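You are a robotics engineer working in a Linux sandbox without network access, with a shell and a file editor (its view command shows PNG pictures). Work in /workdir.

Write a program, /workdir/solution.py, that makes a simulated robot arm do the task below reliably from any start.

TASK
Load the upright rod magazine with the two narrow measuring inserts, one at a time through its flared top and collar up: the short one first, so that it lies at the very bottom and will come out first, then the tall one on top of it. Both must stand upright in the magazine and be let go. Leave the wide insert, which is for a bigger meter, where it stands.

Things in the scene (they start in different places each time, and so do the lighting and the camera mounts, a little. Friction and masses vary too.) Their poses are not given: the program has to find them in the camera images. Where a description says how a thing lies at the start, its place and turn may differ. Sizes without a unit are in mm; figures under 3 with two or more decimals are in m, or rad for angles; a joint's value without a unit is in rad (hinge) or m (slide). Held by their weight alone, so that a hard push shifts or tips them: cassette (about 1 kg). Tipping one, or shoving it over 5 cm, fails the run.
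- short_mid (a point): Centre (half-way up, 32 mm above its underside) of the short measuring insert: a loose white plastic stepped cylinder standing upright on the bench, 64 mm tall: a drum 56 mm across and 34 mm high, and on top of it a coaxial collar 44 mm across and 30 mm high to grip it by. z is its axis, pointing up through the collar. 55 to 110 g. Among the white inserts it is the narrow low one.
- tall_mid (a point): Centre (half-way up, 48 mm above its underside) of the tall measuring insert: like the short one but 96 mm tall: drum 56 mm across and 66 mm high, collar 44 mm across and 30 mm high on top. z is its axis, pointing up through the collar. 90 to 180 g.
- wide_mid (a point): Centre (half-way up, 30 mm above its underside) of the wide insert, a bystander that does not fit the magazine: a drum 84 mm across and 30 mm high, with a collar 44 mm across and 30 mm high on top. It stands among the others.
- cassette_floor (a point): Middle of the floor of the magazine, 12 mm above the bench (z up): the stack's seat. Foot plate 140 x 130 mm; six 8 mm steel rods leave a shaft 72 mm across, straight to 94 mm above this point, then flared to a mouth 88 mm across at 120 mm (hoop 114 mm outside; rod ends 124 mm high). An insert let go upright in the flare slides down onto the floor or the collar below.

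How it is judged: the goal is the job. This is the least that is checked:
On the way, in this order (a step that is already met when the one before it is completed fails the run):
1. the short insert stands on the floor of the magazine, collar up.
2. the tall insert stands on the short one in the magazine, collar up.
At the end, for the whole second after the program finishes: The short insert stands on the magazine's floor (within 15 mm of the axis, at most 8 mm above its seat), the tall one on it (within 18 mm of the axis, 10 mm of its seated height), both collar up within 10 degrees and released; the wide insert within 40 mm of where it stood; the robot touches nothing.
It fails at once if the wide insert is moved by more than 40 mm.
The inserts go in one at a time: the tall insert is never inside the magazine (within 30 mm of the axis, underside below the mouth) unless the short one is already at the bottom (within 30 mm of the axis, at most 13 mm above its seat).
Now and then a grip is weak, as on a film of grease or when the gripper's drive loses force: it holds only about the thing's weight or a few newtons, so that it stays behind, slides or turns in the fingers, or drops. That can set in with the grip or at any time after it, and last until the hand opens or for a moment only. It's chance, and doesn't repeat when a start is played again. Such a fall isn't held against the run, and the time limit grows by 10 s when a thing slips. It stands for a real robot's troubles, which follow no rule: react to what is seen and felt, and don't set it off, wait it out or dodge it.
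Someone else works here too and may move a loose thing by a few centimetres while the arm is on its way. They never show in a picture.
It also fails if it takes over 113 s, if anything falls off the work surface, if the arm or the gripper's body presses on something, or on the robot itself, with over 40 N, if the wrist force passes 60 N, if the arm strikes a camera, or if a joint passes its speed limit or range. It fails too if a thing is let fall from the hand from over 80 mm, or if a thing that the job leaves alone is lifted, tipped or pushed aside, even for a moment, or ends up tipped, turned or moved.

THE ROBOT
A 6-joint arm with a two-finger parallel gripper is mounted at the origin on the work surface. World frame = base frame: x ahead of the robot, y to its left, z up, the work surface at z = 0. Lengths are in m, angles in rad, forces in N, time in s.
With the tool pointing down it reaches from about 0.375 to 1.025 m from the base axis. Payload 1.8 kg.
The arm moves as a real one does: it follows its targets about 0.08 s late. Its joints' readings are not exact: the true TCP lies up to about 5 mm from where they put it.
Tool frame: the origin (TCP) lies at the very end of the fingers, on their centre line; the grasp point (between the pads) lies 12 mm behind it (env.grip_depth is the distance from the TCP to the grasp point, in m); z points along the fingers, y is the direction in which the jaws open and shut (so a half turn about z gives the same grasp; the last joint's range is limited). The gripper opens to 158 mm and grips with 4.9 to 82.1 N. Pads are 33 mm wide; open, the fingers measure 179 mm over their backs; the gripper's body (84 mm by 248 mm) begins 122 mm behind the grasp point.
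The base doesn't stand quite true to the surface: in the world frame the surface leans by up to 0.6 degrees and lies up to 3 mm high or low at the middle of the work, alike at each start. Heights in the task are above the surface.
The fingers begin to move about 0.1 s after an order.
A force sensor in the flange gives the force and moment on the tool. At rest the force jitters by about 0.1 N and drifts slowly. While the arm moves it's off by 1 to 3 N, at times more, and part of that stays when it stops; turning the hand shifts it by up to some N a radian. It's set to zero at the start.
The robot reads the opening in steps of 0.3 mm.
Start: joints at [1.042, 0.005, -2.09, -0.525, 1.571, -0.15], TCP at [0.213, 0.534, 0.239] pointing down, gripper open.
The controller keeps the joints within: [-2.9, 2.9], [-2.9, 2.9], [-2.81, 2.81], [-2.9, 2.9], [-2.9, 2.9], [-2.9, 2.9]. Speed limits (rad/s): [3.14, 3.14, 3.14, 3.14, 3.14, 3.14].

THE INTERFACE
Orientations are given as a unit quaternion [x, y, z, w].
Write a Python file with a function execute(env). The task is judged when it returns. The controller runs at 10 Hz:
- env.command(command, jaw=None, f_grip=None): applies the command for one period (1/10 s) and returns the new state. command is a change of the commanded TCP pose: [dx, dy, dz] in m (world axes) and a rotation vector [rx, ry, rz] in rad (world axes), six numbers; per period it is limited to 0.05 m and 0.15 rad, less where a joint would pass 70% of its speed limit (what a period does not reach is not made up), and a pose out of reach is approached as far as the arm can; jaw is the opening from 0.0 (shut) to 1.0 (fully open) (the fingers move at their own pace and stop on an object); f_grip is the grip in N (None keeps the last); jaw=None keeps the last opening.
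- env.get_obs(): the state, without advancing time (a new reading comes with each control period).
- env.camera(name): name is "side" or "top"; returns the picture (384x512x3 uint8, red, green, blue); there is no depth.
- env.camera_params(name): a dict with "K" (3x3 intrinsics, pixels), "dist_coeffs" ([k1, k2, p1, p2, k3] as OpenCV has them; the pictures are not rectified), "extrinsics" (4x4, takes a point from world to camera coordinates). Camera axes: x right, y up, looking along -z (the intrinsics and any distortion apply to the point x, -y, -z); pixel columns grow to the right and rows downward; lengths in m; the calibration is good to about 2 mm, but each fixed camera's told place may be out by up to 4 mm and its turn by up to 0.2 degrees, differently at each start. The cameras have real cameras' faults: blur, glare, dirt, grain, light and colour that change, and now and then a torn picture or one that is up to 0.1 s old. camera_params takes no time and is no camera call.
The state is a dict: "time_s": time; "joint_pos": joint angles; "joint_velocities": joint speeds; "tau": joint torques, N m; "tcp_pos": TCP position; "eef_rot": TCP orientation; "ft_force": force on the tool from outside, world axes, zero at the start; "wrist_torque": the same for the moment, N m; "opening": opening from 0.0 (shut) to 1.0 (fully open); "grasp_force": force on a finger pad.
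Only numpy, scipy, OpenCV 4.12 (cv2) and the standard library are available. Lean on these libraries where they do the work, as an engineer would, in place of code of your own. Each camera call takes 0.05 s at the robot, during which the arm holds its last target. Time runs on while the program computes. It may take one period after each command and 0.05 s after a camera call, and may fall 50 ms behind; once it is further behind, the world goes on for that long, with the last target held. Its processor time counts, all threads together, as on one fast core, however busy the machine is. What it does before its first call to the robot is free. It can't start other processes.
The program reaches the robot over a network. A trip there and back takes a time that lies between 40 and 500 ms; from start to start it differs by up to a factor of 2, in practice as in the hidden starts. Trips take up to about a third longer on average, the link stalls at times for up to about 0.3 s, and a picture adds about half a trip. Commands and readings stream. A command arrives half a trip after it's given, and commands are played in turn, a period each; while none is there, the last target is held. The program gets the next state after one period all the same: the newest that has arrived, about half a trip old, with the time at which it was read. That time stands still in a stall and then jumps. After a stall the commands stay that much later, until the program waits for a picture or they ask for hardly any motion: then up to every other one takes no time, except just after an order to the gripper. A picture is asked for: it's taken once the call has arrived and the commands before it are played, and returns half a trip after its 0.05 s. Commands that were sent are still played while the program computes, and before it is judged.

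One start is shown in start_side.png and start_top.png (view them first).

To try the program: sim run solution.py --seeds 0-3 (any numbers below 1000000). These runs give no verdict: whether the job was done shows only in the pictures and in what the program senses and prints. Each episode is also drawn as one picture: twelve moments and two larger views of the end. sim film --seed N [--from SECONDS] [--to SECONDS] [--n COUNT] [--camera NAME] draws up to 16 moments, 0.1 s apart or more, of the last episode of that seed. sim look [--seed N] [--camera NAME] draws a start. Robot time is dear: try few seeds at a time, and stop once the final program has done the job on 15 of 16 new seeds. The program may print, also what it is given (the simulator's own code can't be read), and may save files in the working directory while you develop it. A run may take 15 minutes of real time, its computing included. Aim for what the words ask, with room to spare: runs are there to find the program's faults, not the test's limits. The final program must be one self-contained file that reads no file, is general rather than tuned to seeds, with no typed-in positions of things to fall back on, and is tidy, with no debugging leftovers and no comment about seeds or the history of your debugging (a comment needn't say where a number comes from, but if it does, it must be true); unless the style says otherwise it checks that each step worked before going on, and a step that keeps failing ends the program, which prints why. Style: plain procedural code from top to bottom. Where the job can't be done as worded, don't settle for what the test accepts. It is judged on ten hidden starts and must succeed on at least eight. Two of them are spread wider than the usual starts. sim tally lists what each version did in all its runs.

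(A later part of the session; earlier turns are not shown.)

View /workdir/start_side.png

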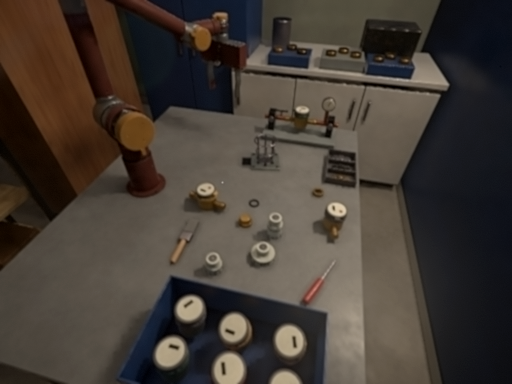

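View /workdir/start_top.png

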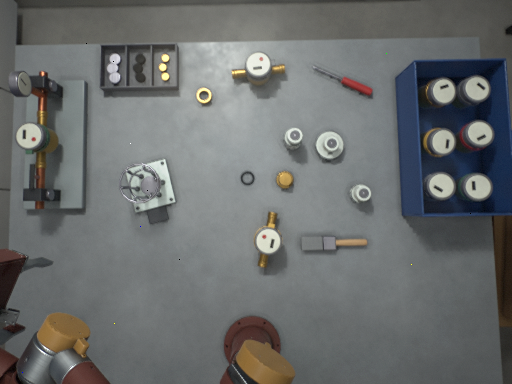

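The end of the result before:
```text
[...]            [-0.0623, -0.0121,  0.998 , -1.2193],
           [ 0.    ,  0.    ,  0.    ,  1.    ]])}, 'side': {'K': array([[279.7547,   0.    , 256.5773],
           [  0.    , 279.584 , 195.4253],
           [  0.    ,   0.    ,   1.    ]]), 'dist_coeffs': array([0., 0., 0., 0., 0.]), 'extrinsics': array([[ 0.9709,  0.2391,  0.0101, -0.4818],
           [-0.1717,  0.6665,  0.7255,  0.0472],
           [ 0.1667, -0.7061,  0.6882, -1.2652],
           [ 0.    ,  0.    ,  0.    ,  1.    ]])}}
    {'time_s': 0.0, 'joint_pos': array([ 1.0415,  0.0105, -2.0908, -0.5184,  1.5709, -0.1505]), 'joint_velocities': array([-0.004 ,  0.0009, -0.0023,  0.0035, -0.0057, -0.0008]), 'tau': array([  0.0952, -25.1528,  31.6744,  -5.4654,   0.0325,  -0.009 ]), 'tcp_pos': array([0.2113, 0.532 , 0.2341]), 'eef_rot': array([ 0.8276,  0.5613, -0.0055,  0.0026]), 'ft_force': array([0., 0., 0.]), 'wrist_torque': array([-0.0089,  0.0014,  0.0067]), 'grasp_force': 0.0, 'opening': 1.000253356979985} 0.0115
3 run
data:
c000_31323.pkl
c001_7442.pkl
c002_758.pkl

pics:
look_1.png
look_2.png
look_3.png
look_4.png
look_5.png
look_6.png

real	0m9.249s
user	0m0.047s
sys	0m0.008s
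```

```bash
cd /workdir; mkdir -p ex; cat > ex1.py <<'E'
import numpy as np, pickle, cv2
from scipy.spatial.transform import Rotation as R
np.set_printoptions(precision=4,suppress=True,linewidth=200)
def execute(env):
    o=env.get_obs(); st={'p':o['tcp_pos'].copy(),'r':R.from_quat(o['eef_rot'])}
    log=[]; shots=[]
    def step(c,**k):
        o=env.command(c,**k); log.append((o,st['p'].copy())); return o
    def go(p,r,T,**k):
        n=int(T*10); s=np.linspace(0,1,n+1); s=s*s*(3-2*s)
        dp=np.array(p)-st['p']; dr=(r*st['r'].inv()).as_rotvec()
        for d in np.diff(s):
            st['p']=st['p']+dp*d; step(np.r_[dp*d,dr*d],**k)
        st['r']=r
        for i in range(7): o=step(np.zeros(6))
        print(o['time_s'],o['tcp_pos']-p,(R.from_quat(o['eef_rot'])*r.inv()).as_rotvec(),o['joint_pos'],o['ft_force'],o['opening'])
    def shot():
        shots.append(({n:env.camera(n) for n in('top','side')},env.get_obs()))
    down=lambda y:R.from_euler('z',y)*R.from_euler('x',np.pi)
    go([0.55,0.25,0.25],down(0),2.0,jaw=44/158); shot()
    go([0.55,-0.2,0.22],down(0),2.0); shot()
    go([0.62,-0.45,0.55],down(-np.pi/2),2.5); shot()
    go([0.62,-0.45,0.55],down(0),2.0); shot()
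    pickle.dump((log,shots,{n:env.camera_params(n) for n in('top','side')}),open('/workdir/ex/ex1.pkl','wb'))
E
sim run ex1.py --seeds 7 --film; ls pics; python3 -c "
import pickle,cv2,numpy as np
l,s,P=pickle.load(open('ex/ex1.pkl','rb'))
cv2.imwrite('/tmp/m.png',np.vstack([np.hstack([x[0][n] for x in s]) for n in('top','side')])[...,::-1])
np.set_printoptions(precision=4,suppress=True,linewidth=200)
for o,p in l[:56]: print(round(o['time_s'],3),p,o['tcp_pos'],o['ft_force'].round(2),o['wrist_torque'].round(2),round(o['opening']*158,1))
"
```

View /tmp/m.png

```text
seed 7: ran (17.02 s)
  peaks (forces smoothed over 0.04 s; joint_speed as a share of its limit): {'wrist_N': 7.3, 'joint_speed': 0.38}
  printed:
    2.5333 [0.0011 0.0024 0.0044] [-0.0013 -0.0121  0.    ] [ 0.2891  0.0507 -2.0066 -0.4977  1.5661  0.2891] [-0.4426 -2.9851  0.1267] 0.2787940207752724
    6.3167 [0.0011 0.0024 0.0044] [-0.0016 -0.0118  0.    ] [-0.4942  0.0425 -2.0975 -0.5803  1.575  -0.4942] [-0.3422 -2.9613  0.348 ] 0.2787940207752724
    10.5667 [0.0015 0.002  0.0036] [-0.011   0.0021 -0.0003] [-0.7335  0.3559 -0.9021  0.307   1.5612  0.8375] [-4.1742 -3.367  -0.2413] 0.2787940207752724
    14.4667 [0.0011 0.0025 0.0055] [-0.0026 -0.0117  0.0001] [-0.7396  0.3499 -0.9081  0.3025  1.5768 -0.7397] [-0.3909 -3.5729 -0.2221] 0.2787940207752724
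seed 7 drawn, picture: /workdir/pics/film_4_7.png
1 run
film_4_7.png
look_1.png
look_2.png
look_3.png
look_4.png
look_5.png
look_6.png
0.0 [0.2137 0.53   0.2342] [0.2113 0.532  0.2341] [0. 0. 0.] [ 0.01 -0.   -0.01] 158.0
0.025 [0.2207 0.5241 0.2345] [0.2113 0.5319 0.234 ] [ 0.12  0.23 -0.24] [-0.02 -0.01 -0.01] 158.0
0.117 [0.2318 0.5149 0.235 ] [0.2112 0.5319 0.2339] [ 0.22  0.38 -0.32] [-0.02  0.   -0.  ] 158.0
0.158 [0.2465 0.5027 0.2357] [0.2113 0.532  0.2341] [ 0.35 -0.17 -0.23] [-0.02  0.01  0.  ] 158.0
0.358 [0.2642 0.4879 0.2366] [0.2146 0.5304 0.2353] [-1.09  0.71 -2.82] [0.   0.14 0.  ] 139.5
0.458 [0.2844 0.4711 0.2375] [0.2226 0.5277 0.2397] [-1.85  1.6   1.16] [0.17 0.14 0.02] 111.0
0.542 [0.3067 0.4526 0.2386] [0.2313 0.5196 0.2398] [-0.67 -0.99 -1.12] [-0.02  0.05 -0.  ] 86.1
0.625 [0.3305 0.4327 0.2397] [0.243  0.5093 0.24  ] [-0.73 -0.62 -2.59] [-0.06  0.04  0.01] 60.9
0.725 [0.3553 0.4121 0.2408] [0.2605 0.4958 0.2416] [-1.95 -0.18 -0.32] [-0.03 -0.01  0.  ] 46.1
0.85 [0.3806 0.391  0.242 ] [0.2857 0.4759 0.2434] [-0.72 -0.69 -0.13] [-0.02  0.05  0.  ] 44.0
0.942 [0.406  0.3699 0.2432] [0.3066 0.4594 0.2449] [ 4.13 -4.69  1.7 ] [-0.41 -0.4  -0.03] 44.0
1.025 [0.4308 0.3493 0.2444] [0.3126 0.4546 0.2454] [-7.54  3.77 -0.53] [0.58 0.76 0.03] 44.0
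1.133 [0.4546 0.3295 0.2455] [0.3391 0.4325 0.2463] [ 3.01 -1.59 -0.37] [-0.16 -0.21  0.  ] 44.0
1.242 [0.4768 0.3109 0.2466] [0.365  0.4106 0.2475] [ 1.4  -1.07  0.58] [-0.04 -0.05 -0.01] 44.0
1.275 [0.4971 0.2941 0.2475] [0.3733 0.4029 0.2472] [ 3.03 -0.72  0.61] [-0.07 -0.16 -0.02] 44.0
1.45 [0.5148 0.2793 0.2483] [0.4156 0.3652 0.2498] [ 3.21 -2.38  0.81] [-0.09 -0.03 -0.01] 44.0
1.558 [0.5294 0.2671 0.249 ] [0.4421 0.3432 0.2514] [ 0.69 -4.35  0.64] [-0.07 -0.02 -0.03] 44.0
1.633 [0.5405 0.2579 0.2496] [0.4567 0.33   0.2518] [ 1.27 -5.34 -0.44] [-0.48 -0.25 -0.02] 44.0
1.717 [0.5475 0.252  0.2499] [0.4698 0.3199 0.2524] [-2.31 -0.84  1.29] [ 0.17  0.23 -0.02] 44.0
1.817 [0.55 0.25 0.25] [0.4916 0.3016 0.2535] [ 0.03 -3.9   1.61] [-0.05  0.   -0.04] 44.0
1.95 [0.55 0.25 0.25] [0.5159 0.2811 0.2545] [ 2.36 -2.45 -2.24] [-0.18 -0.09 -0.03] 44.0
1.983 [0.55 0.25 0.25] [0.5209 0.277  0.2546] [ 2.18 -3.36 -1.3 ] [-0.13  0.   -0.03] 44.0
2.133 [0.55 0.25 0.25] [0.5399 0.2614 0.2549] [ 0.84 -3.84 -1.09] [-0.15 -0.05 -0.03] 44.0
2.25 [0.55 0.25 0.25] [0.5485 0.2543 0.2546] [-0.52 -3.65  0.1 ] [-0.15 -0.08 -0.04] 44.0
2.333 [0.55 0.25 0.25] [0.5508 0.2525 0.2544] [ 0.1  -3.16 -0.82] [-0.12 -0.02 -0.03] 44.0
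2.433 [0.55 0.25 0.25] [0.551  0.2525 0.2544] [-0.43 -2.75 -0.34] [-0.1   0.03 -0.02] 44.0
2.533 [0.55 0.25 0.25] [0.5511 0.2524 0.2544] [-0.44 -2.99  0.13] [-0.11  0.02 -0.02] 44.0
3.7 [0.55   0.2467 0.2498] [0.5513 0.2524 0.2543] [-0.66 -3.35 -0.34] [-0.1   0.02 -0.03] 44.0
3.792 [0.55   0.2374 0.2492] [0.5513 0.2524 0.2542] [-0.78 -3.39 -0.49] [-0.1   0.06 -0.02] 44.0
3.892 [0.55   0.2227 0.2482] [0.5513 0.2524 0.2543] [-0.36 -3.06 -0.13] [-0.11  0.04 -0.03] 44.0
4.017 [0.55   0.2032 0.2469] [0.5518 0.2512 0.2543] [-0.03 -2.47 -0.49] [-0.05  0.05 -0.03] 44.0
4.1 [0.55   0.1797 0.2453] [0.5531 0.2483 0.2542] [-0.39 -1.58  0.23] [ 0.11 -0.02 -0.01] 44.0
4.217 [0.55   0.1528 0.2435] [0.5521 0.2355 0.252 ] [-0.09 -3.74 -0.41] [-0.   -0.   -0.02] 44.0
4.275 [0.55   0.1232 0.2415] [0.551  0.2265 0.2508] [ 0.29 -4.9  -1.06] [-0.28  0.04 -0.03] 44.0
4.35 [0.55   0.0916 0.2394] [0.5502 0.2158 0.2502] [-0.8  -1.22 -0.07] [ 0.1   0.06 -0.03] 44.0
4.475 [0.55   0.0586 0.2372] [0.551  0.188  0.2495] [ 0.81 -2.43 -0.88] [-0.07 -0.   -0.03] 44.0
4.617 [0.55  0.025 0.235] [0.5508 0.1524 0.2472] [-0.83 -3.83 -1.15] [-0.21 -0.02 -0.04] 44.0
4.675 [ 0.55   -0.0086  0.2328] [0.5506 0.1389 0.2464] [-1.56 -1.26  0.15] [ 0.2   0.06 -0.  ] 44.0
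4.783 [ 0.55   -0.0416  0.2306] [0.5507 0.1203 0.2451] [-0.13  5.52 -0.25] [ 0.76 -0.01  0.  ] 44.0
4.883 [ 0.55   -0.0732  0.2285] [0.5515 0.0883 0.2438] [-0.08 -6.56 -0.25] [-0.38 -0.1  -0.05] 44.0
5.008 [ 0.55   -0.1028  0.2265] [0.5508 0.0481 0.2407] [-0.57 -2.14  0.69] [-0.08 -0.   -0.02] 44.0
5.108 [ 0.55   -0.1297  0.2247] [0.5509 0.0144 0.2386] [ 0.39 -1.96 -0.34] [-0.01  0.   -0.02] 44.0
5.192 [ 0.55   -0.1532  0.2231] [ 0.5504 -0.0142  0.2374] [-0.24 -5.45 -0.97] [-0.18  0.05 -0.05] 44.0
5.317 [ 0.55   -0.1727  0.2218] [ 0.551  -0.0547  0.2374] [-0.52 -4.64  1.  ] [-0.12 -0.08 -0.03] 44.0
5.392 [ 0.55   -0.1874  0.2208] [ 0.5482 -0.0774  0.2331] [ 0.13 -4.35 -1.03] [-0.15  0.09 -0.03] 44.0
5.492 [ 0.55   -0.1967  0.2202] [ 0.547  -0.1059  0.2298] [-0.71 -3.15 -0.71] [-0.15  0.08 -0.02] 44.0
5.592 [ 0.55 -0.2   0.22] [ 0.5476 -0.1323  0.2288] [ 0.64 -3.14 -2.35] [-0.19  0.04 -0.05] 44.0
5.7 [ 0.55 -0.2   0.22] [ 0.5473 -0.1566  0.2268] [ 0.35 -4.84 -2.07] [-0.19  0.04 -0.01] 44.0
5.792 [ 0.55 -0.2   0.22] [ 0.5474 -0.1734  0.2257] [-1.52 -4.34 -0.23] [-0.2   0.07 -0.04] 44.0
5.917 [ 0.55 -0.2   0.22] [ 0.5491 -0.1898  0.225 ] [-1.15 -4.01 -0.44] [-0.19  0.04 -0.02] 44.0
6.0 [ 0.55 -0.2   0.22] [ 0.5498 -0.1958  0.2245] [-0.13 -4.49 -0.28] [-0.22  0.02 -0.03] 44.0
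6.1 [ 0.55 -0.2   0.22] [ 0.5505 -0.1976  0.2241] [-0.74 -3.85  0.2 ] [-0.15  0.02 -0.04] 44.0
6.217 [ 0.55 -0.2   0.22] [ 0.5509 -0.1974  0.2243] [-0.44 -2.56 -0.27] [-0.06  0.02 -0.02] 44.0
6.317 [ 0.55 -0.2   0.22] [ 0.5511 -0.1976  0.2244] [-0.34 -2.96  0.35] [-0.07  0.01 -0.02] 44.0
7.492 [ 0.5503 -0.2012  0.2215] [ 0.5514 -0.1977  0.2244] [ 0.22 -3.03  0.29] [-0.1   0.03 -0.03] 44.0
7.583 [ 0.5513 -0.2045  0.226 ] [ 0.5514 -0.1977  0.2244] [-0.21 -3.05  0.31] [-0.09  0.02 -0.03] 44.0
```

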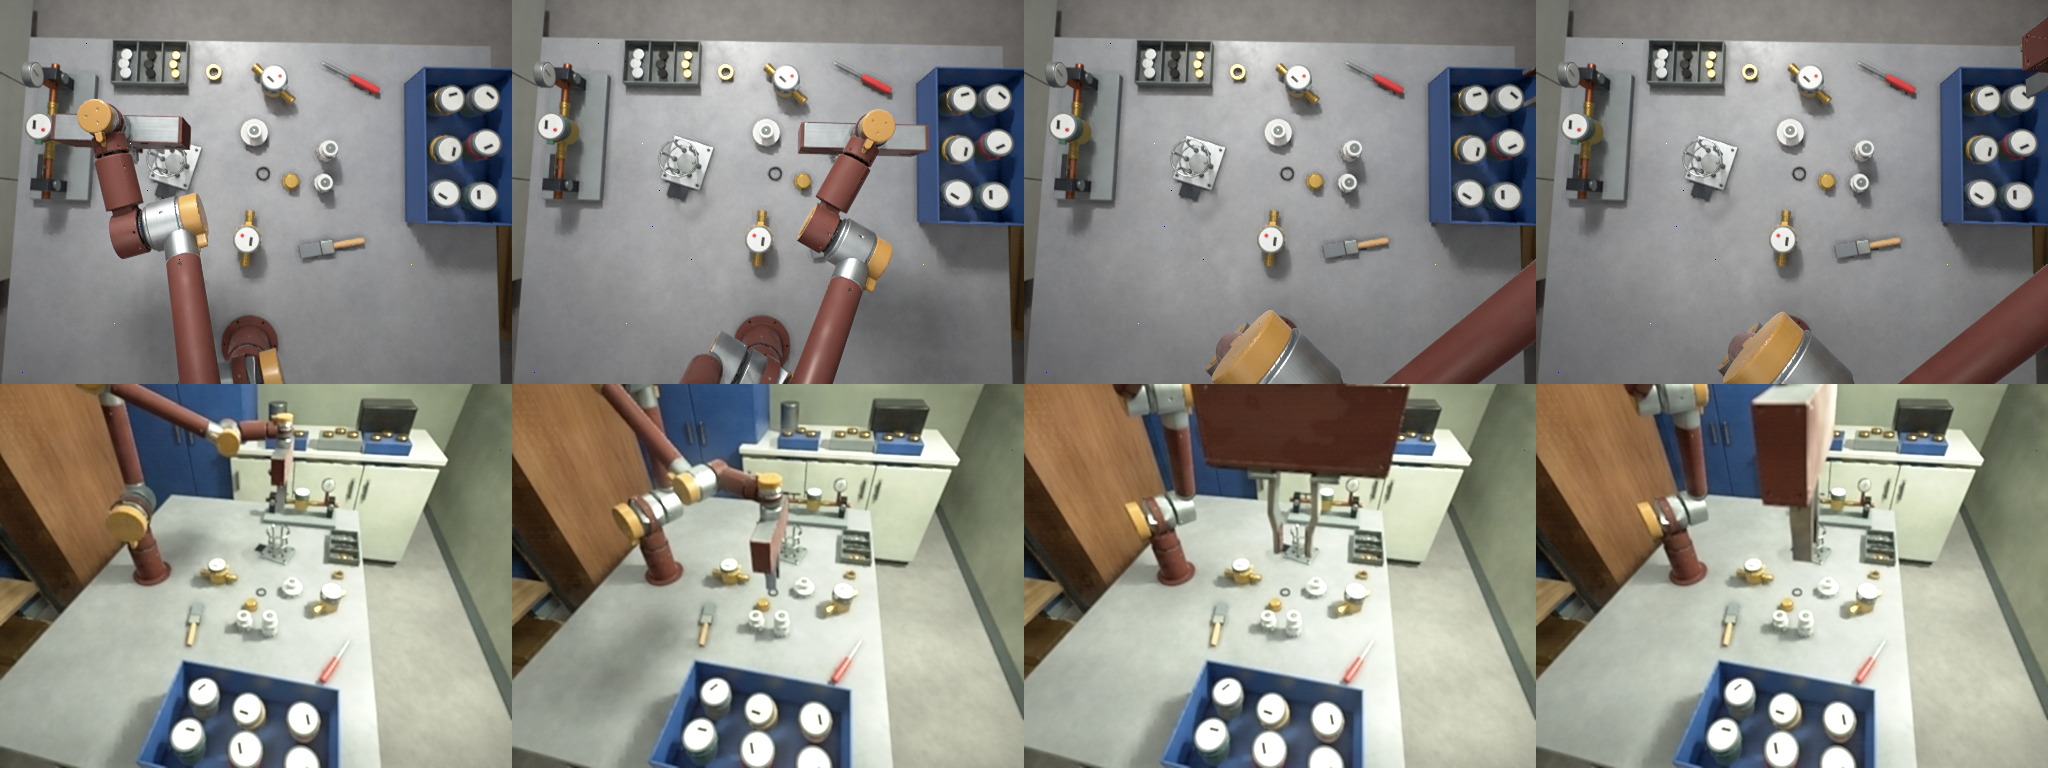

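```bash
cd /workdir; python3 -c "
import pickle,cv2,numpy as np
from scipy.spatial.transform import Rotation as R
l,s,P=pickle.load(open('ex/ex1.pkl','rb'))
def proj(P,X):
    c=X@P['extrinsics'][:3,:3].T+P['extrinsics'][:3,3]; K=P['K']
    return np.stack([K[0,0]*c[...,0]/-c[...,2]+K[0,2],K[1,1]*-c[...,1]/-c[...,2]+K[1,2]],-1)
out=[]
for k,ax,off in((2,1,0),(3,0,0.028)):
    o=s[k][1]; M=R.from_quat(o['eef_rot']).as_matrix()
    u,v=np.meshgrid(np.arange(-80,80,.25)/1e3,np.arange(-160,30,.25)/1e3)
    X=o['tcp_pos']+u[...,None]*M[:,ax]+v[...,None]*M[:,2]+off*M[:,1]
    m=proj(P['side'],X).astype('f4')
    im=cv2.remap(s[k][0]['side'],m[...,0],m[...,1],cv2.INTER_CUBIC)[...,::-1].copy()
    im=(255*(im/255.)**.7).astype('u1')
    for a in range(0,760,80): cv2.line(im,(0,a),(20,a),(0,255,0))
    for a in range(0,640,80): cv2.line(im,(a,740),(a,760),(0,255,0))
    cv2.drawMarker(im,(320,640),(0,0,255))
    out.append(im)
cv2.imwrite('/tmp/m.png',np.hstack(out))
"
```

View /tmp/m.png

View /workdir/pics/film_4_7.png

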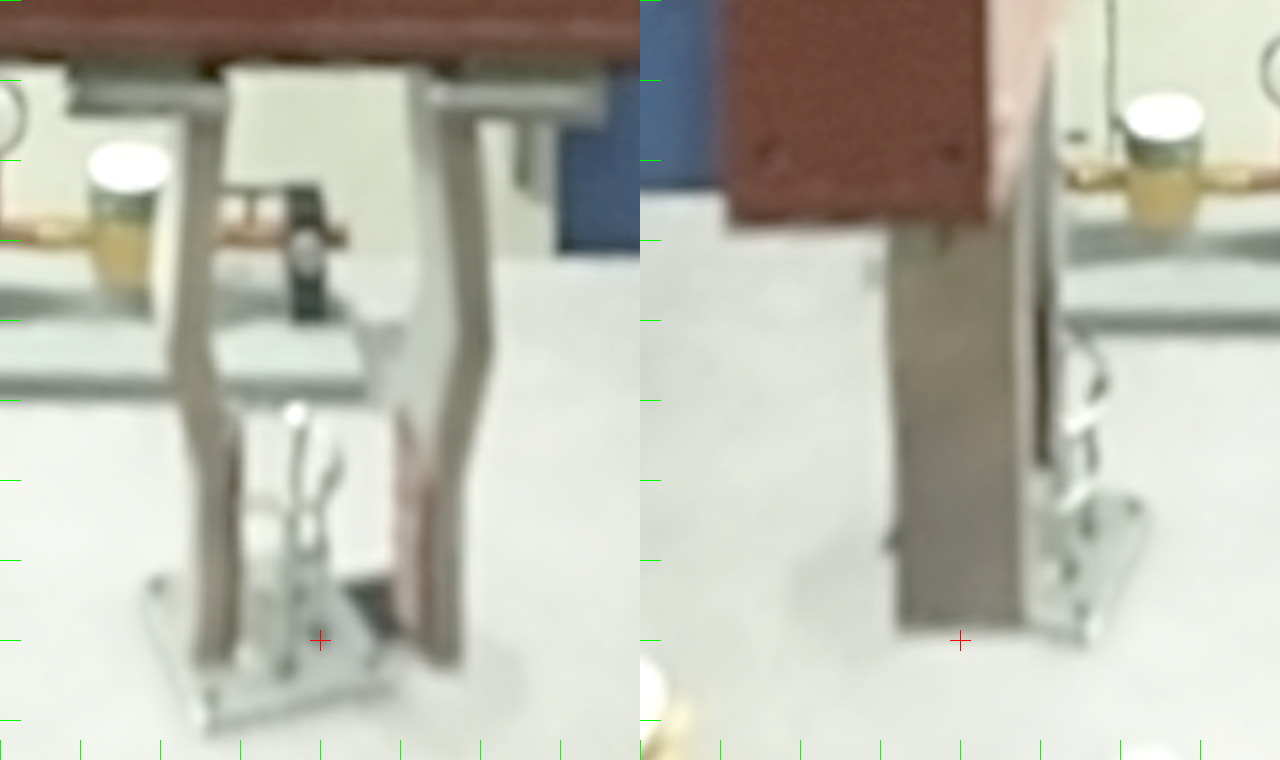

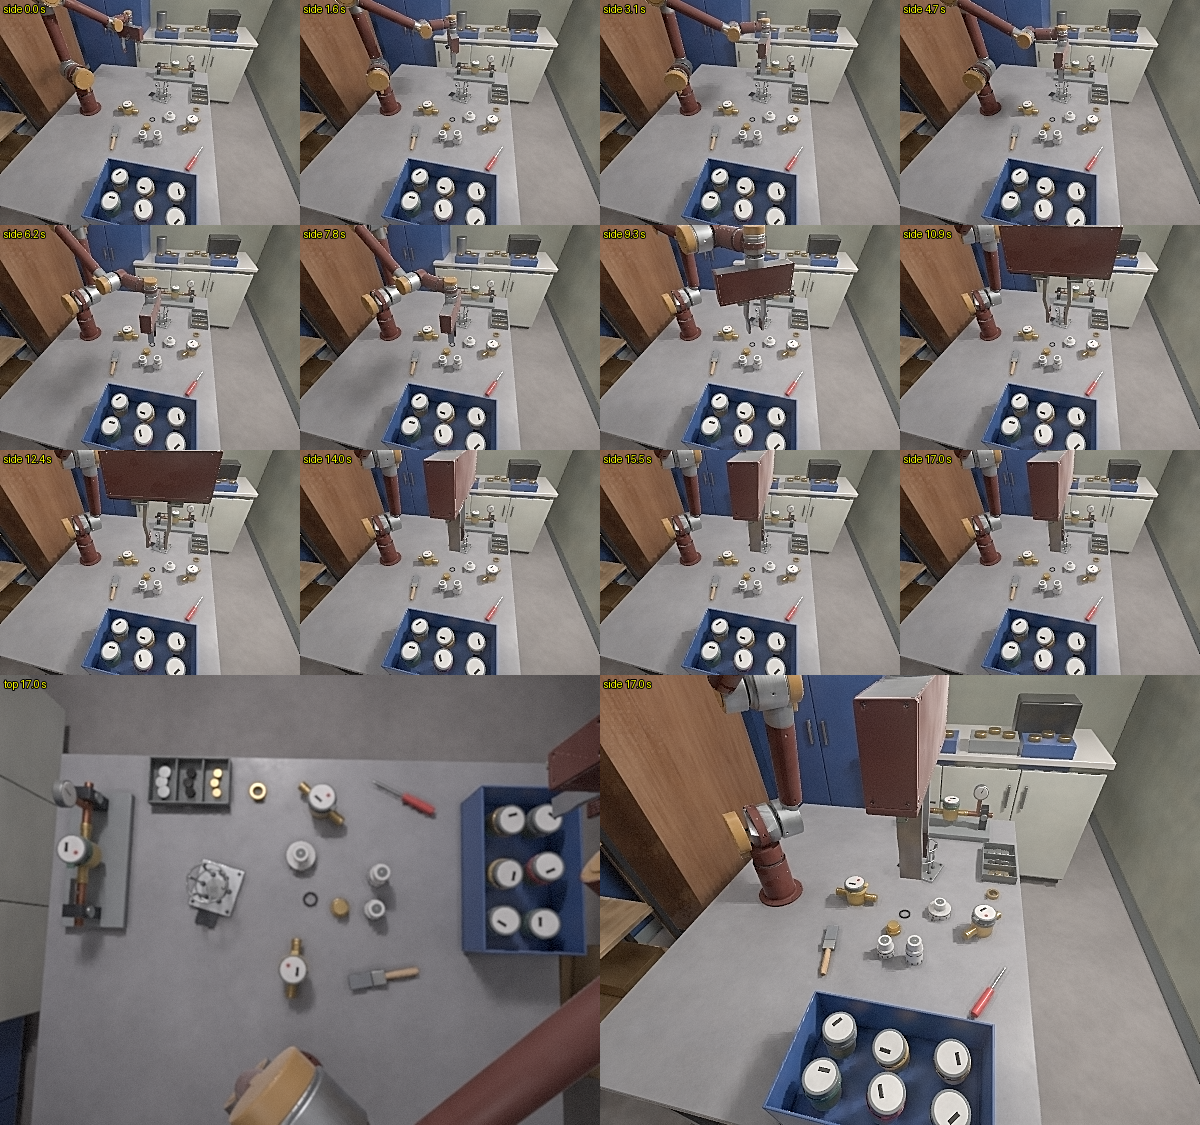

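```bash
cd /workdir; cat > par.py <<'E'
import json
def execute(env):
    print('PAR',json.dumps({n:{k:v.round(7).tolist() for k,v in env.camera_params(n).items()} for n in('top','side')}))
E
sim run par.py --seeds 1-24 > par.txt; head -c 600 par.txt; cat > common.py <<'E'
import json,re,numpy as np,cv2
def load():
    D={}
    for l in open('/workdir/par.txt'):
        m=re.match(r'seed (\d+):',l)
        if m: s=int(m[1])
        if 'PAR' in l:
            P={n:{k:np.array(v) for k,v in p.items()} for n,p in json.loads(l.split('PAR')[1]).items()}
            D[s]=(P,{n:cv2.imread(f'/workdir/looks/{n}_{s}.png')[...,::-1].copy() for n in P})
    return D
def proj(P,X):
    c=X@P['extrinsics'][:3,:3].T+P['extrinsics'][:3,3]; K=P['K']
    return np.stack([K[0,0]*c[...,0]/-c[...,2]+K[0,2],K[1,1]*-c[...,1]/-c[...,2]+K[1,2]],-1)
E
python3 -c "
from common import *
import pickle
D=load();print(len(D))
d=pickle.load(open('data/c002_758.pkl','rb'))
for n in ('top','side'): print([np.abs(x.astype(float)-D[1][1][n]).mean() for x in d[n]])
ims=[D[i][1]['side'][120:300,170:380,::-1] for i in range(1,25)]
cv2.imwrite('/tmp/m.png',cv2.resize(np.vstack([np.hstack(ims[i:i+6]) for i in range(0,24,6)]),None,fx=1.6,fy=1.6,interpolation=cv2.INTER_CUBIC))
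"
```

View /tmp/m.png

```text
seed 1: ran (1.3 s)
  peaks (forces smoothed over 0.04 s; joint_speed as a share of its limit): {'wrist_N': 0.34, 'joint_speed': 0.0}
  printed:
    PAR {"top": {"K": [[391.672, 0.0, 253.028], [0.0, 391.672, 173.652], [0.0, 0.0, 1.0]], "dist_coeffs": [0.0, 0.0, 0.0, 0.0, 0.0], "extrinsics": [[-0.0201811, -0.9997933, -0.0024647, -0.000759], [0.9951304, -0.0203248, 0.096449, -0.5161444], [-0.0964791, -0.0005063, 0.9953349, -1.1992586], [0.0, 0.0, 0.0, 1.0]]}, "side": {"K": [[279.7546667, 0.0, 256.5773333], [0.0, 279.584, 195.4253333], [0.0, 0.0, 1.0]], "dist_coeffs": [0.0, 0.0, 0.0, 0.0, 0.0], "24
[np.float64(1.3338080512152777), np.float64(2.3911607530381946), np.float64(1.3317938910590277)]
[np.float64(4.777087741427952), np.float64(1.3693169487847223), np.float64(2.231570773654514)]
```

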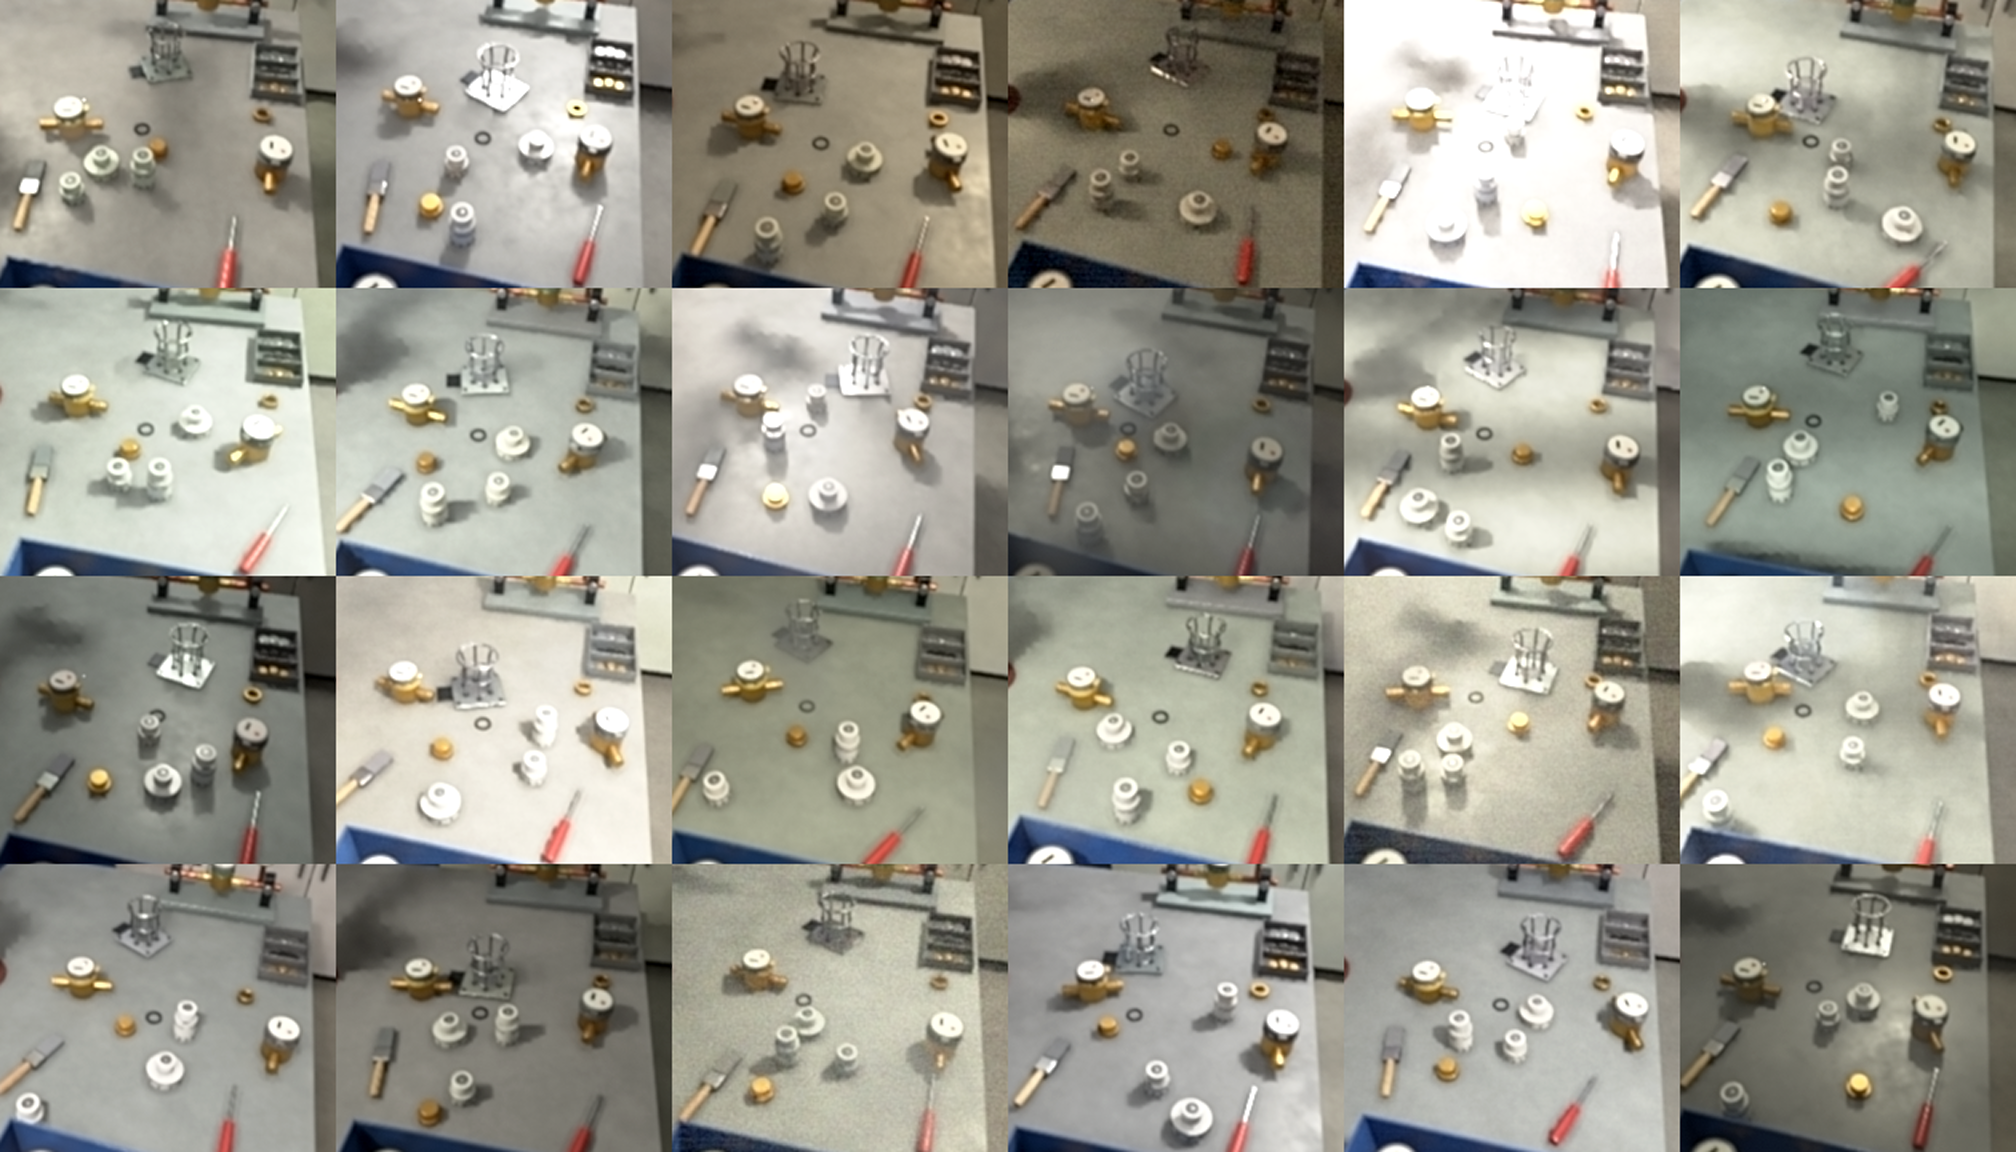

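```bash
cd /workdir; cat > /tmp/a.py <<'E'
import sys; sys.path.insert(0,'/workdir')
from common import *
D=load()
def crop(s,n,u,v,h):
    im=D[s][1][n][v-h:v+h,u-h:u+h,::-1]
    return cv2.resize(im,(480,480),interpolation=cv2.INTER_LANCZOS4)
rows=[[crop(7,'top',174,165,42),crop(21,'top',141,182,42),crop(20,'top',214,172,42),crop(15,'top',155,200,42)],
[crop(7,'top',326,166,34),crop(21,'top',290,178,34),crop(11,'top',325,185,42),crop(9,'top',255,185,42)],
[crop(2,'side',272,167,32),crop(8,'side',263,168,32),crop(23,'side',255,227,32),crop(14,'side',297,222,32)]]
cv2.imwrite('/tmp/m.png',np.vstack([np.hstack(r) for r in rows]))
E
python3 /tmp/a.py
```

View /tmp/m.png

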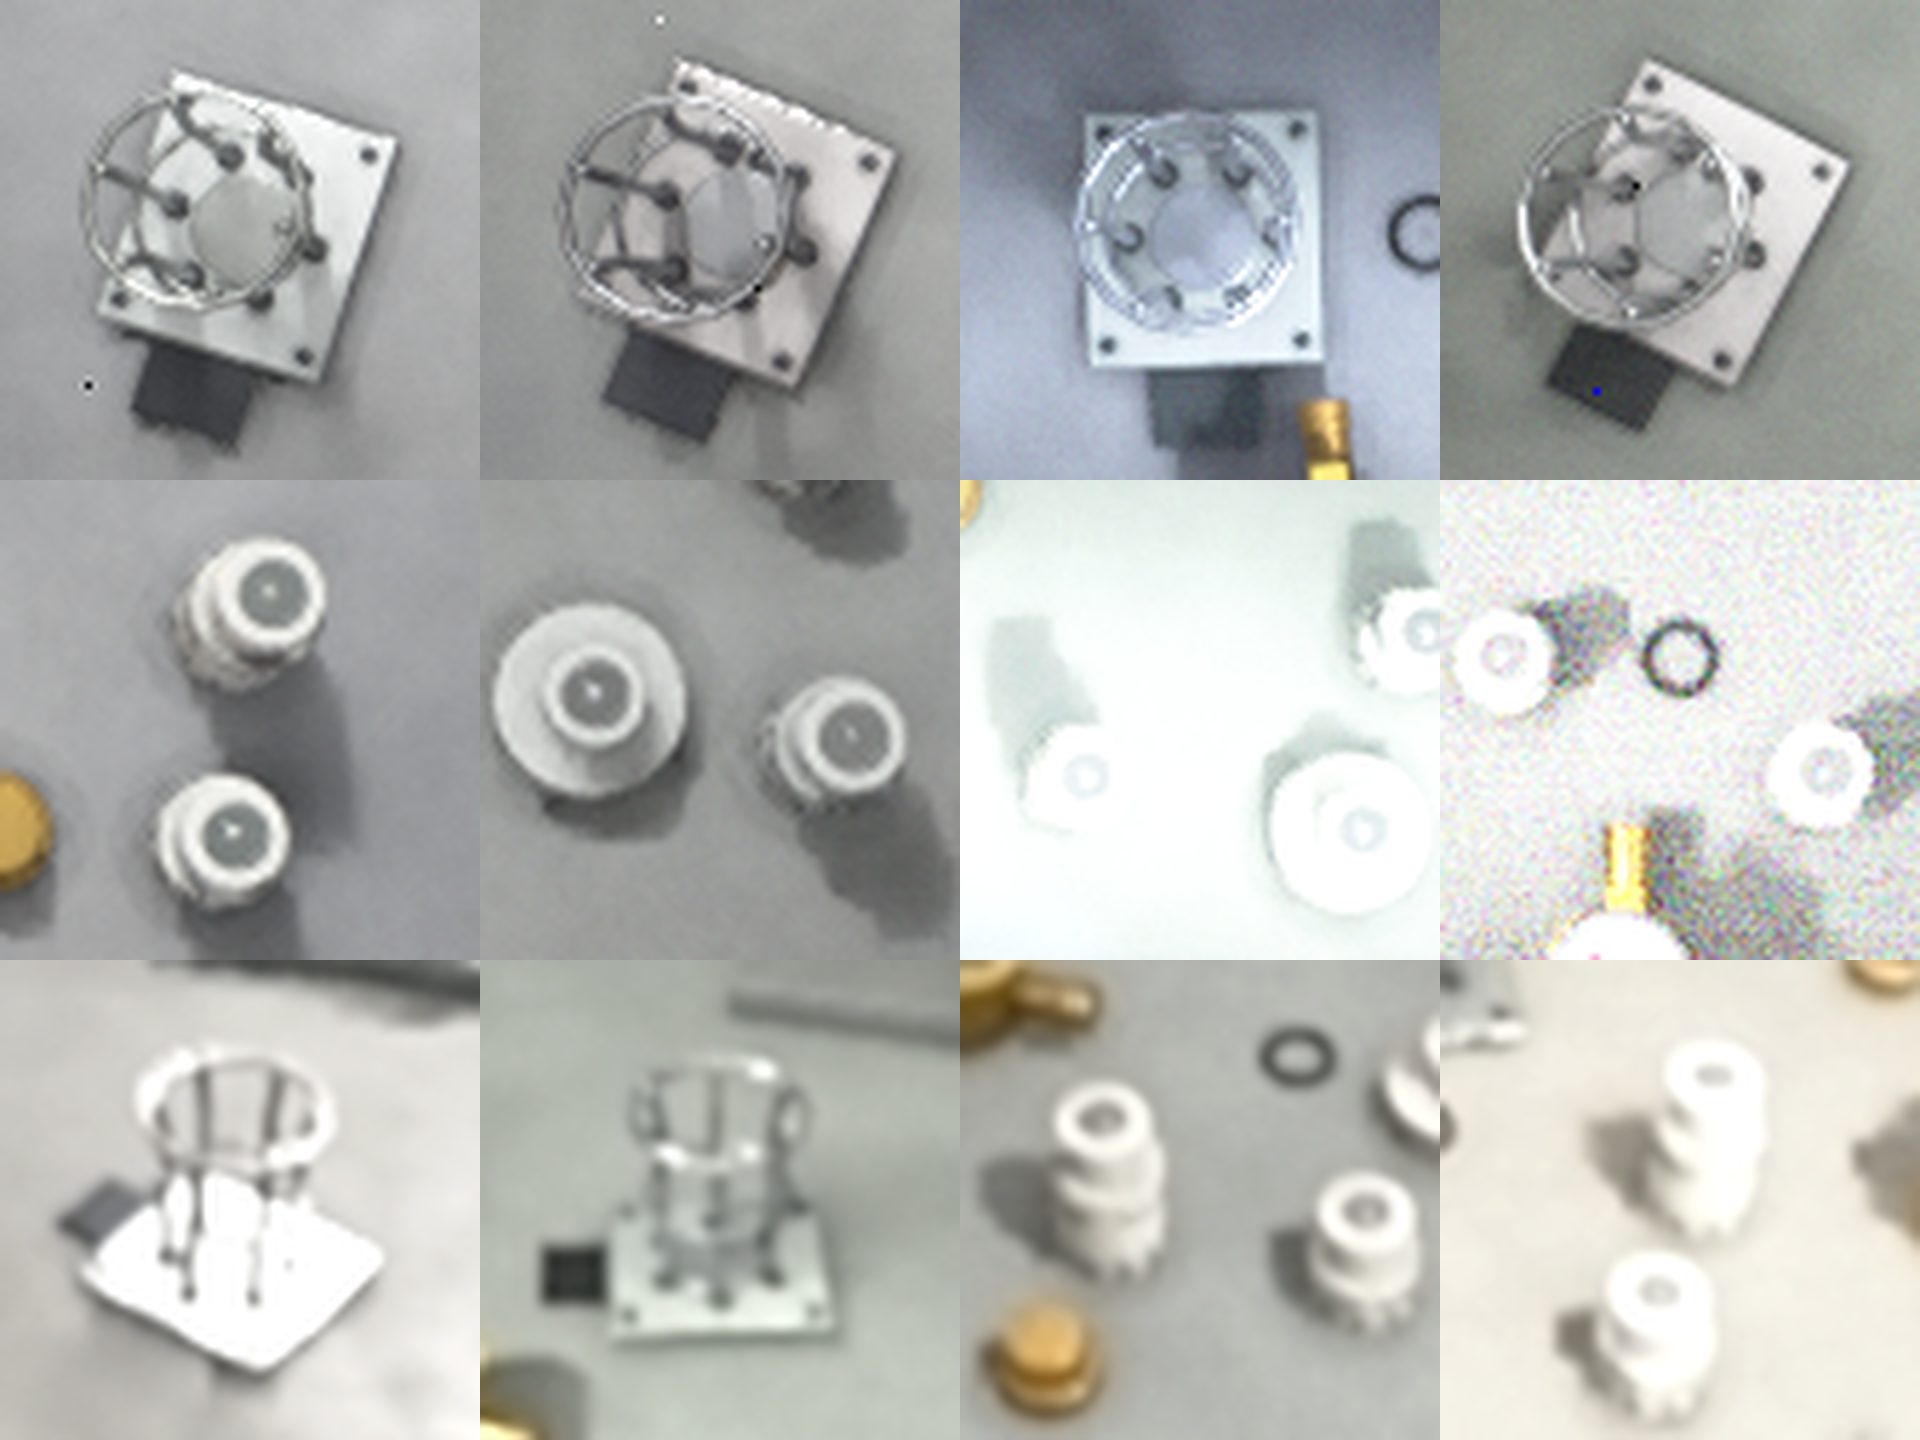

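```bash
cd /workdir; cat > p1.py <<'E'
from common import *
import time
from scipy import ndimage as ni
def camera(P):
    M=P['K']@np.diag([1,-1,-1.])@P['extrinsics'][:3]
    return {'M':M,'pos':-P['extrinsics'][:3,:3].T@P['extrinsics'][:3,3]}
def project(c,X):
    h=np.asarray(X)@c['M'][:,:3].T+c['M'][:,3]; return h[...,:2]/h[...,2:]
def plan(c,im,lo,hi,z,res):
    H=c['M']@np.array([[res,0,lo[0]],[0,res,lo[1]],[0,0,z],[0,0,1]])
    n=np.round((np.array(hi)-lo)/res).astype(int)+1
    return cv2.warpPerspective(im,H,tuple(n),flags=cv2.INTER_CUBIC|cv2.WARP_INVERSE_MAP,borderMode=cv2.BORDER_REPLICATE)
def clean(im):
    m=cv2.medianBlur(im,3); bad=(np.abs(im.astype(int)-m).max(2)>70)
    return im.astype('f4')
def ncc(im,t,w,floor):
    w=(w/w.sum()).astype('f4'); t=t-(t*w).sum(); t=(t/np.sqrt((t*t*w).sum())).astype('f4')
    im=im-im.mean()
    m=cv2.filter2D(im,-1,w); v=cv2.filter2D(im*im,-1,w)-m*m
    return cv2.filter2D(im,-1,t*w)/np.sqrt(np.maximum(v,0)+floor**2)
def ringmap(c,im,lo,hi,z,res=.002):
    g=np.arange(-15,16)*res; r=np.hypot(*np.meshgrid(g,g))
    t=np.clip((r-.0135)/res+.5,0,1)+.6*np.clip((.003-r)/res+.5,0,1)
    t=cv2.GaussianBlur(t,(0,0),.0028/res)
    return ncc(plan(c,im,lo,hi,z,res),t,np.clip((.0195-r)/res+.5,0,1),2.)
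if __name__=='__main__':
  D=load(); lo=np.array([.2,-.5]);hi=np.array([.9,.5])
  for s,(P,I) in D.items():
    C={n:camera(P[n]) for n in P}; G={n:clean(I[n])@np.float32([.1,.4,.5]) for n in P}
    out=[]
    t0=time.time()
    for z in(.062,.096):
        a=ringmap(C['top'],G['top'],lo,hi,z); b=ringmap(C['side'],G['side'],lo,hi,z)
        bd=cv2.dilate(b,cv2.getStructuringElement(cv2.MORPH_ELLIPSE,(15,15)))
        S=np.where(a==cv2.dilate(a,np.ones((11,11))),a+bd,0)
        for k in np.argsort(-S.ravel())[:4]:
            j,i=divmod(k,S.shape[1]); w=b[j-7:j+8,i-7:i+8]; d=(np.array(np.unravel_index(w.argmax(),w.shape))[::-1]-7)*2 if w.size else 0
            out.append((S[j,i],'%d(%3d,%4d) %.2f %.2f %s'%(z*1e3,200+2*i,-500+2*j,a[j,i],bd[j,i],d)))
    print(s,' | '.join(x[1] for x in sorted(out)[::-1][:5]))
  print(time.time()-t0)
E
python3 p1.py
```

```text
1 96(550,-138) 0.93 0.93 [ 4 -8] | 62(398,-218) 0.93 0.92 [ 4 -6] | 62(442,-120) 0.93 0.90 [ 4 -8] | 96(440,-116) 0.95 0.62 [0 0] | 62(554,-142) 0.91 0.60 [ -6 -10]
2 62(508,-146) 0.94 0.94 [-2  4] | 96(568,-324) 0.93 0.89 [-2  4] | 96(506,-176) 0.46 0.92 [8 6] | 96(758, 130) 0.84 0.53 [-10  -2] | 62(770, 134) 0.82 0.53 [-6  0]
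3 62(608,-242) 0.93 0.97 [-2  6] | 96(494,-358) 0.93 0.97 [0 2] | 62(646, -70) 0.94 0.94 [0 0] | 62(806, 132) 0.82 0.65 [-8 14] | 62(808, 318) 0.70 0.70 [ 4 -8]
4 62(666,-224) 0.94 0.96 [2 0] | 96(444,-252) 0.92 0.96 [2 0] | 62(480,-150) 0.93 0.94 [0 2] | 62(446,-260) 0.91 0.59 [6 2] | 96(658,-218) 0.95 0.48 [-2  4]
5 62(550,-184) 0.91 0.55 [-2 -4] | 96(788, 272) 0.73 0.60 [14  0] | 96(598, 474) 0.55 0.74 [ -8 -10] | 96(540, 472) 0.55 0.69 [-2 -8] | 96(884, 270) 0.70 0.53 [ 2 -2]
6 96(586,-194) 0.92 0.95 [2 6] | 62(746,-234) 0.90 0.97 [2 6] | 62(568, -72) 0.90 0.92 [4 6] | 62(592,-200) 0.89 0.69 [-4  4] | 62(578,-154) 0.45 0.96 [ 6 -4]
7 96(588,-222) 0.94 0.94 [-2  4] | 62(490,-214) 0.94 0.91 [-2  6] | 62(642,   2) 0.91 0.87 [-2  4] | 96(488,-208) 0.95 0.69 [ 6 10] | 62(594,-228) 0.92 0.54 [-14   0]
8 96(494,-296) 0.91 0.95 [0 0] | 62(620,-208) 0.91 0.95 [-2  2] | 62(624, -48) 0.90 0.92 [ 0 -2] | 62(482,-258) 0.44 0.94 [  2 -14] | 62(802, 232) 0.61 0.70 [ 4 -4]
9 62(626,-226) 0.89 0.87 [-6  0] | 62(524,  72) 0.82 0.69 [-10   4] | 62(458, -98) 0.86 0.61 [-6  2] | 96(614,-264) 0.49 0.85 [10 12] | 62(660, 202) 0.64 0.64 [ -2 -14]
10 62(554,-232) 0.92 0.96 [-2 10] | 62(590, -56) 0.93 0.93 [0 8] | 96(488,-360) 0.92 0.89 [-2  6] | 96(564,-256) 0.40 0.94 [-6 10] | 96(284, -48) 0.79 0.54 [ 10 -10]
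11 62(524,-342) 0.84 0.91 [2 6] | 62(418,-304) 0.78 0.96 [4 2] | 96(446,-154) 0.72 0.96 [4 2] | 62(448,-158) 0.73 0.71 [14  4] | 62(498, 234) 0.66 0.65 [ 0 -8]
12 62(698,  86) 0.92 0.93 [-8  6] | 96(474,-222) 0.89 0.96 [-4  2] | 62(494, -92) 0.91 0.93 [-6  0] | 96(900, 344) 0.75 0.75 [  0 -14] | 96(900, 270) 0.72 0.78 [ 0 -4]
13 62(618,-210) 0.89 0.78 [-8  0] | 96(552, -66) 0.95 0.62 [10  8] | 62(556, -68) 0.93 0.57 [-8  6] | 62(712,-166) 0.91 0.52 [-10  -4] | 96(614,-248) 0.55 0.76 [ 0 12]
14 62(500,-306) 0.92 0.89 [ 0 -4] | 96(694, -50) 0.92 0.76 [ 0 -4] | 62(686,-172) 0.85 0.80 [-2 -2] | 62(900, 238) 0.72 0.71 [  0 -12] | 96(824, 330) 0.67 0.71 [4 8]
15 62(374,-298) 0.88 0.97 [-2  4] | 96(638,-108) 0.89 0.94 [0 2] | 62(676,-206) 0.84 0.97 [0 0] | 96(900, 270) 0.73 0.71 [ 0 -8] | 96(668,-200) 0.86 0.59 [6 4]
16 62(612,-184) 0.92 0.95 [0 4] | 96(532,-336) 0.90 0.95 [0 0] | 62(436,-128) 0.92 0.93 [ 0 -2] | 96(434,-126) 0.95 0.57 [-4  8] | 62(510,-314) 0.41 0.98 [14  2]
17 62(410,-284) 0.90 0.55 [10 -2] | 62(494,-242) 0.94 0.50 [ 2 -2] | 62(470,-142) 0.92 0.51 [ 4 -6] | 96(410,-276) 0.92 0.51 [ 4 -6] | 96(492,-234) 0.94 0.42 [-14 -14]
18 62(632,   4) 0.92 0.93 [-2  6] | 62(630,-158) 0.91 0.92 [0 8] | 96(384,-380) 0.94 0.87 [-2  2] | 96(782,  62) 0.56 0.83 [10 14] | 62(384,-390) 0.94 0.45 [6 4]
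19 62(610,-190) 0.91 0.96 [ 0 -4] | 96(628, -48) 0.93 0.92 [-2  0] | 62(366,-384) 0.77 0.97 [-4 -2] | 62(612, -12) 0.55 0.95 [12 -2] | 96(900, 272) 0.74 0.68 [ 0 -8]
20 62(532,-296) 0.92 0.98 [0 4] | 96(598,-106) 0.91 0.94 [2 0] | 62(458,-124) 0.89 0.92 [ 2 -4] | 62(608, -70) 0.51 0.95 [-12  -2] | 96(808,  66) 0.51 0.85 [  2 -12]
21 62(640,-184) 0.92 0.97 [-6 -2] | 96(500,-188) 0.93 0.94 [-6 -6] | 62(524, -84) 0.90 0.93 [-6 -8] | 62(502,-194) 0.91 0.53 [-2 -6] | 62(814, 330) 0.71 0.69 [ -8 -14]
22 62(584,-234) 0.93 0.96 [-2  6] | 62(674,-310) 0.91 0.93 [0 2] | 96(710,  26) 0.92 0.89 [-2  6] | 62(718,  28) 0.90 0.69 [-12  -2] | 96(774, 128) 0.89 0.53 [14 -8]
23 96(472,-166) 0.92 0.95 [-6  2] | 62(606,-168) 0.86 0.94 [-6  4] | 62(638, -36) 0.88 0.91 [-6  0] | 96(900, 264) 0.68 0.83 [  0 -10] | 96(900, 336) 0.67 0.83 [  0 -12]
24 96(430,-384) 0.94 0.93 [  2 -10] | 62(554, -88) 0.94 0.89 [  2 -10] | 62(626,   0) 0.92 0.65 [  2 -14] | 62(534, 416) 0.68 0.66 [-12   8] | 62(528, 152) 0.78 0.55 [-14  14]
0.20360279083251953
```

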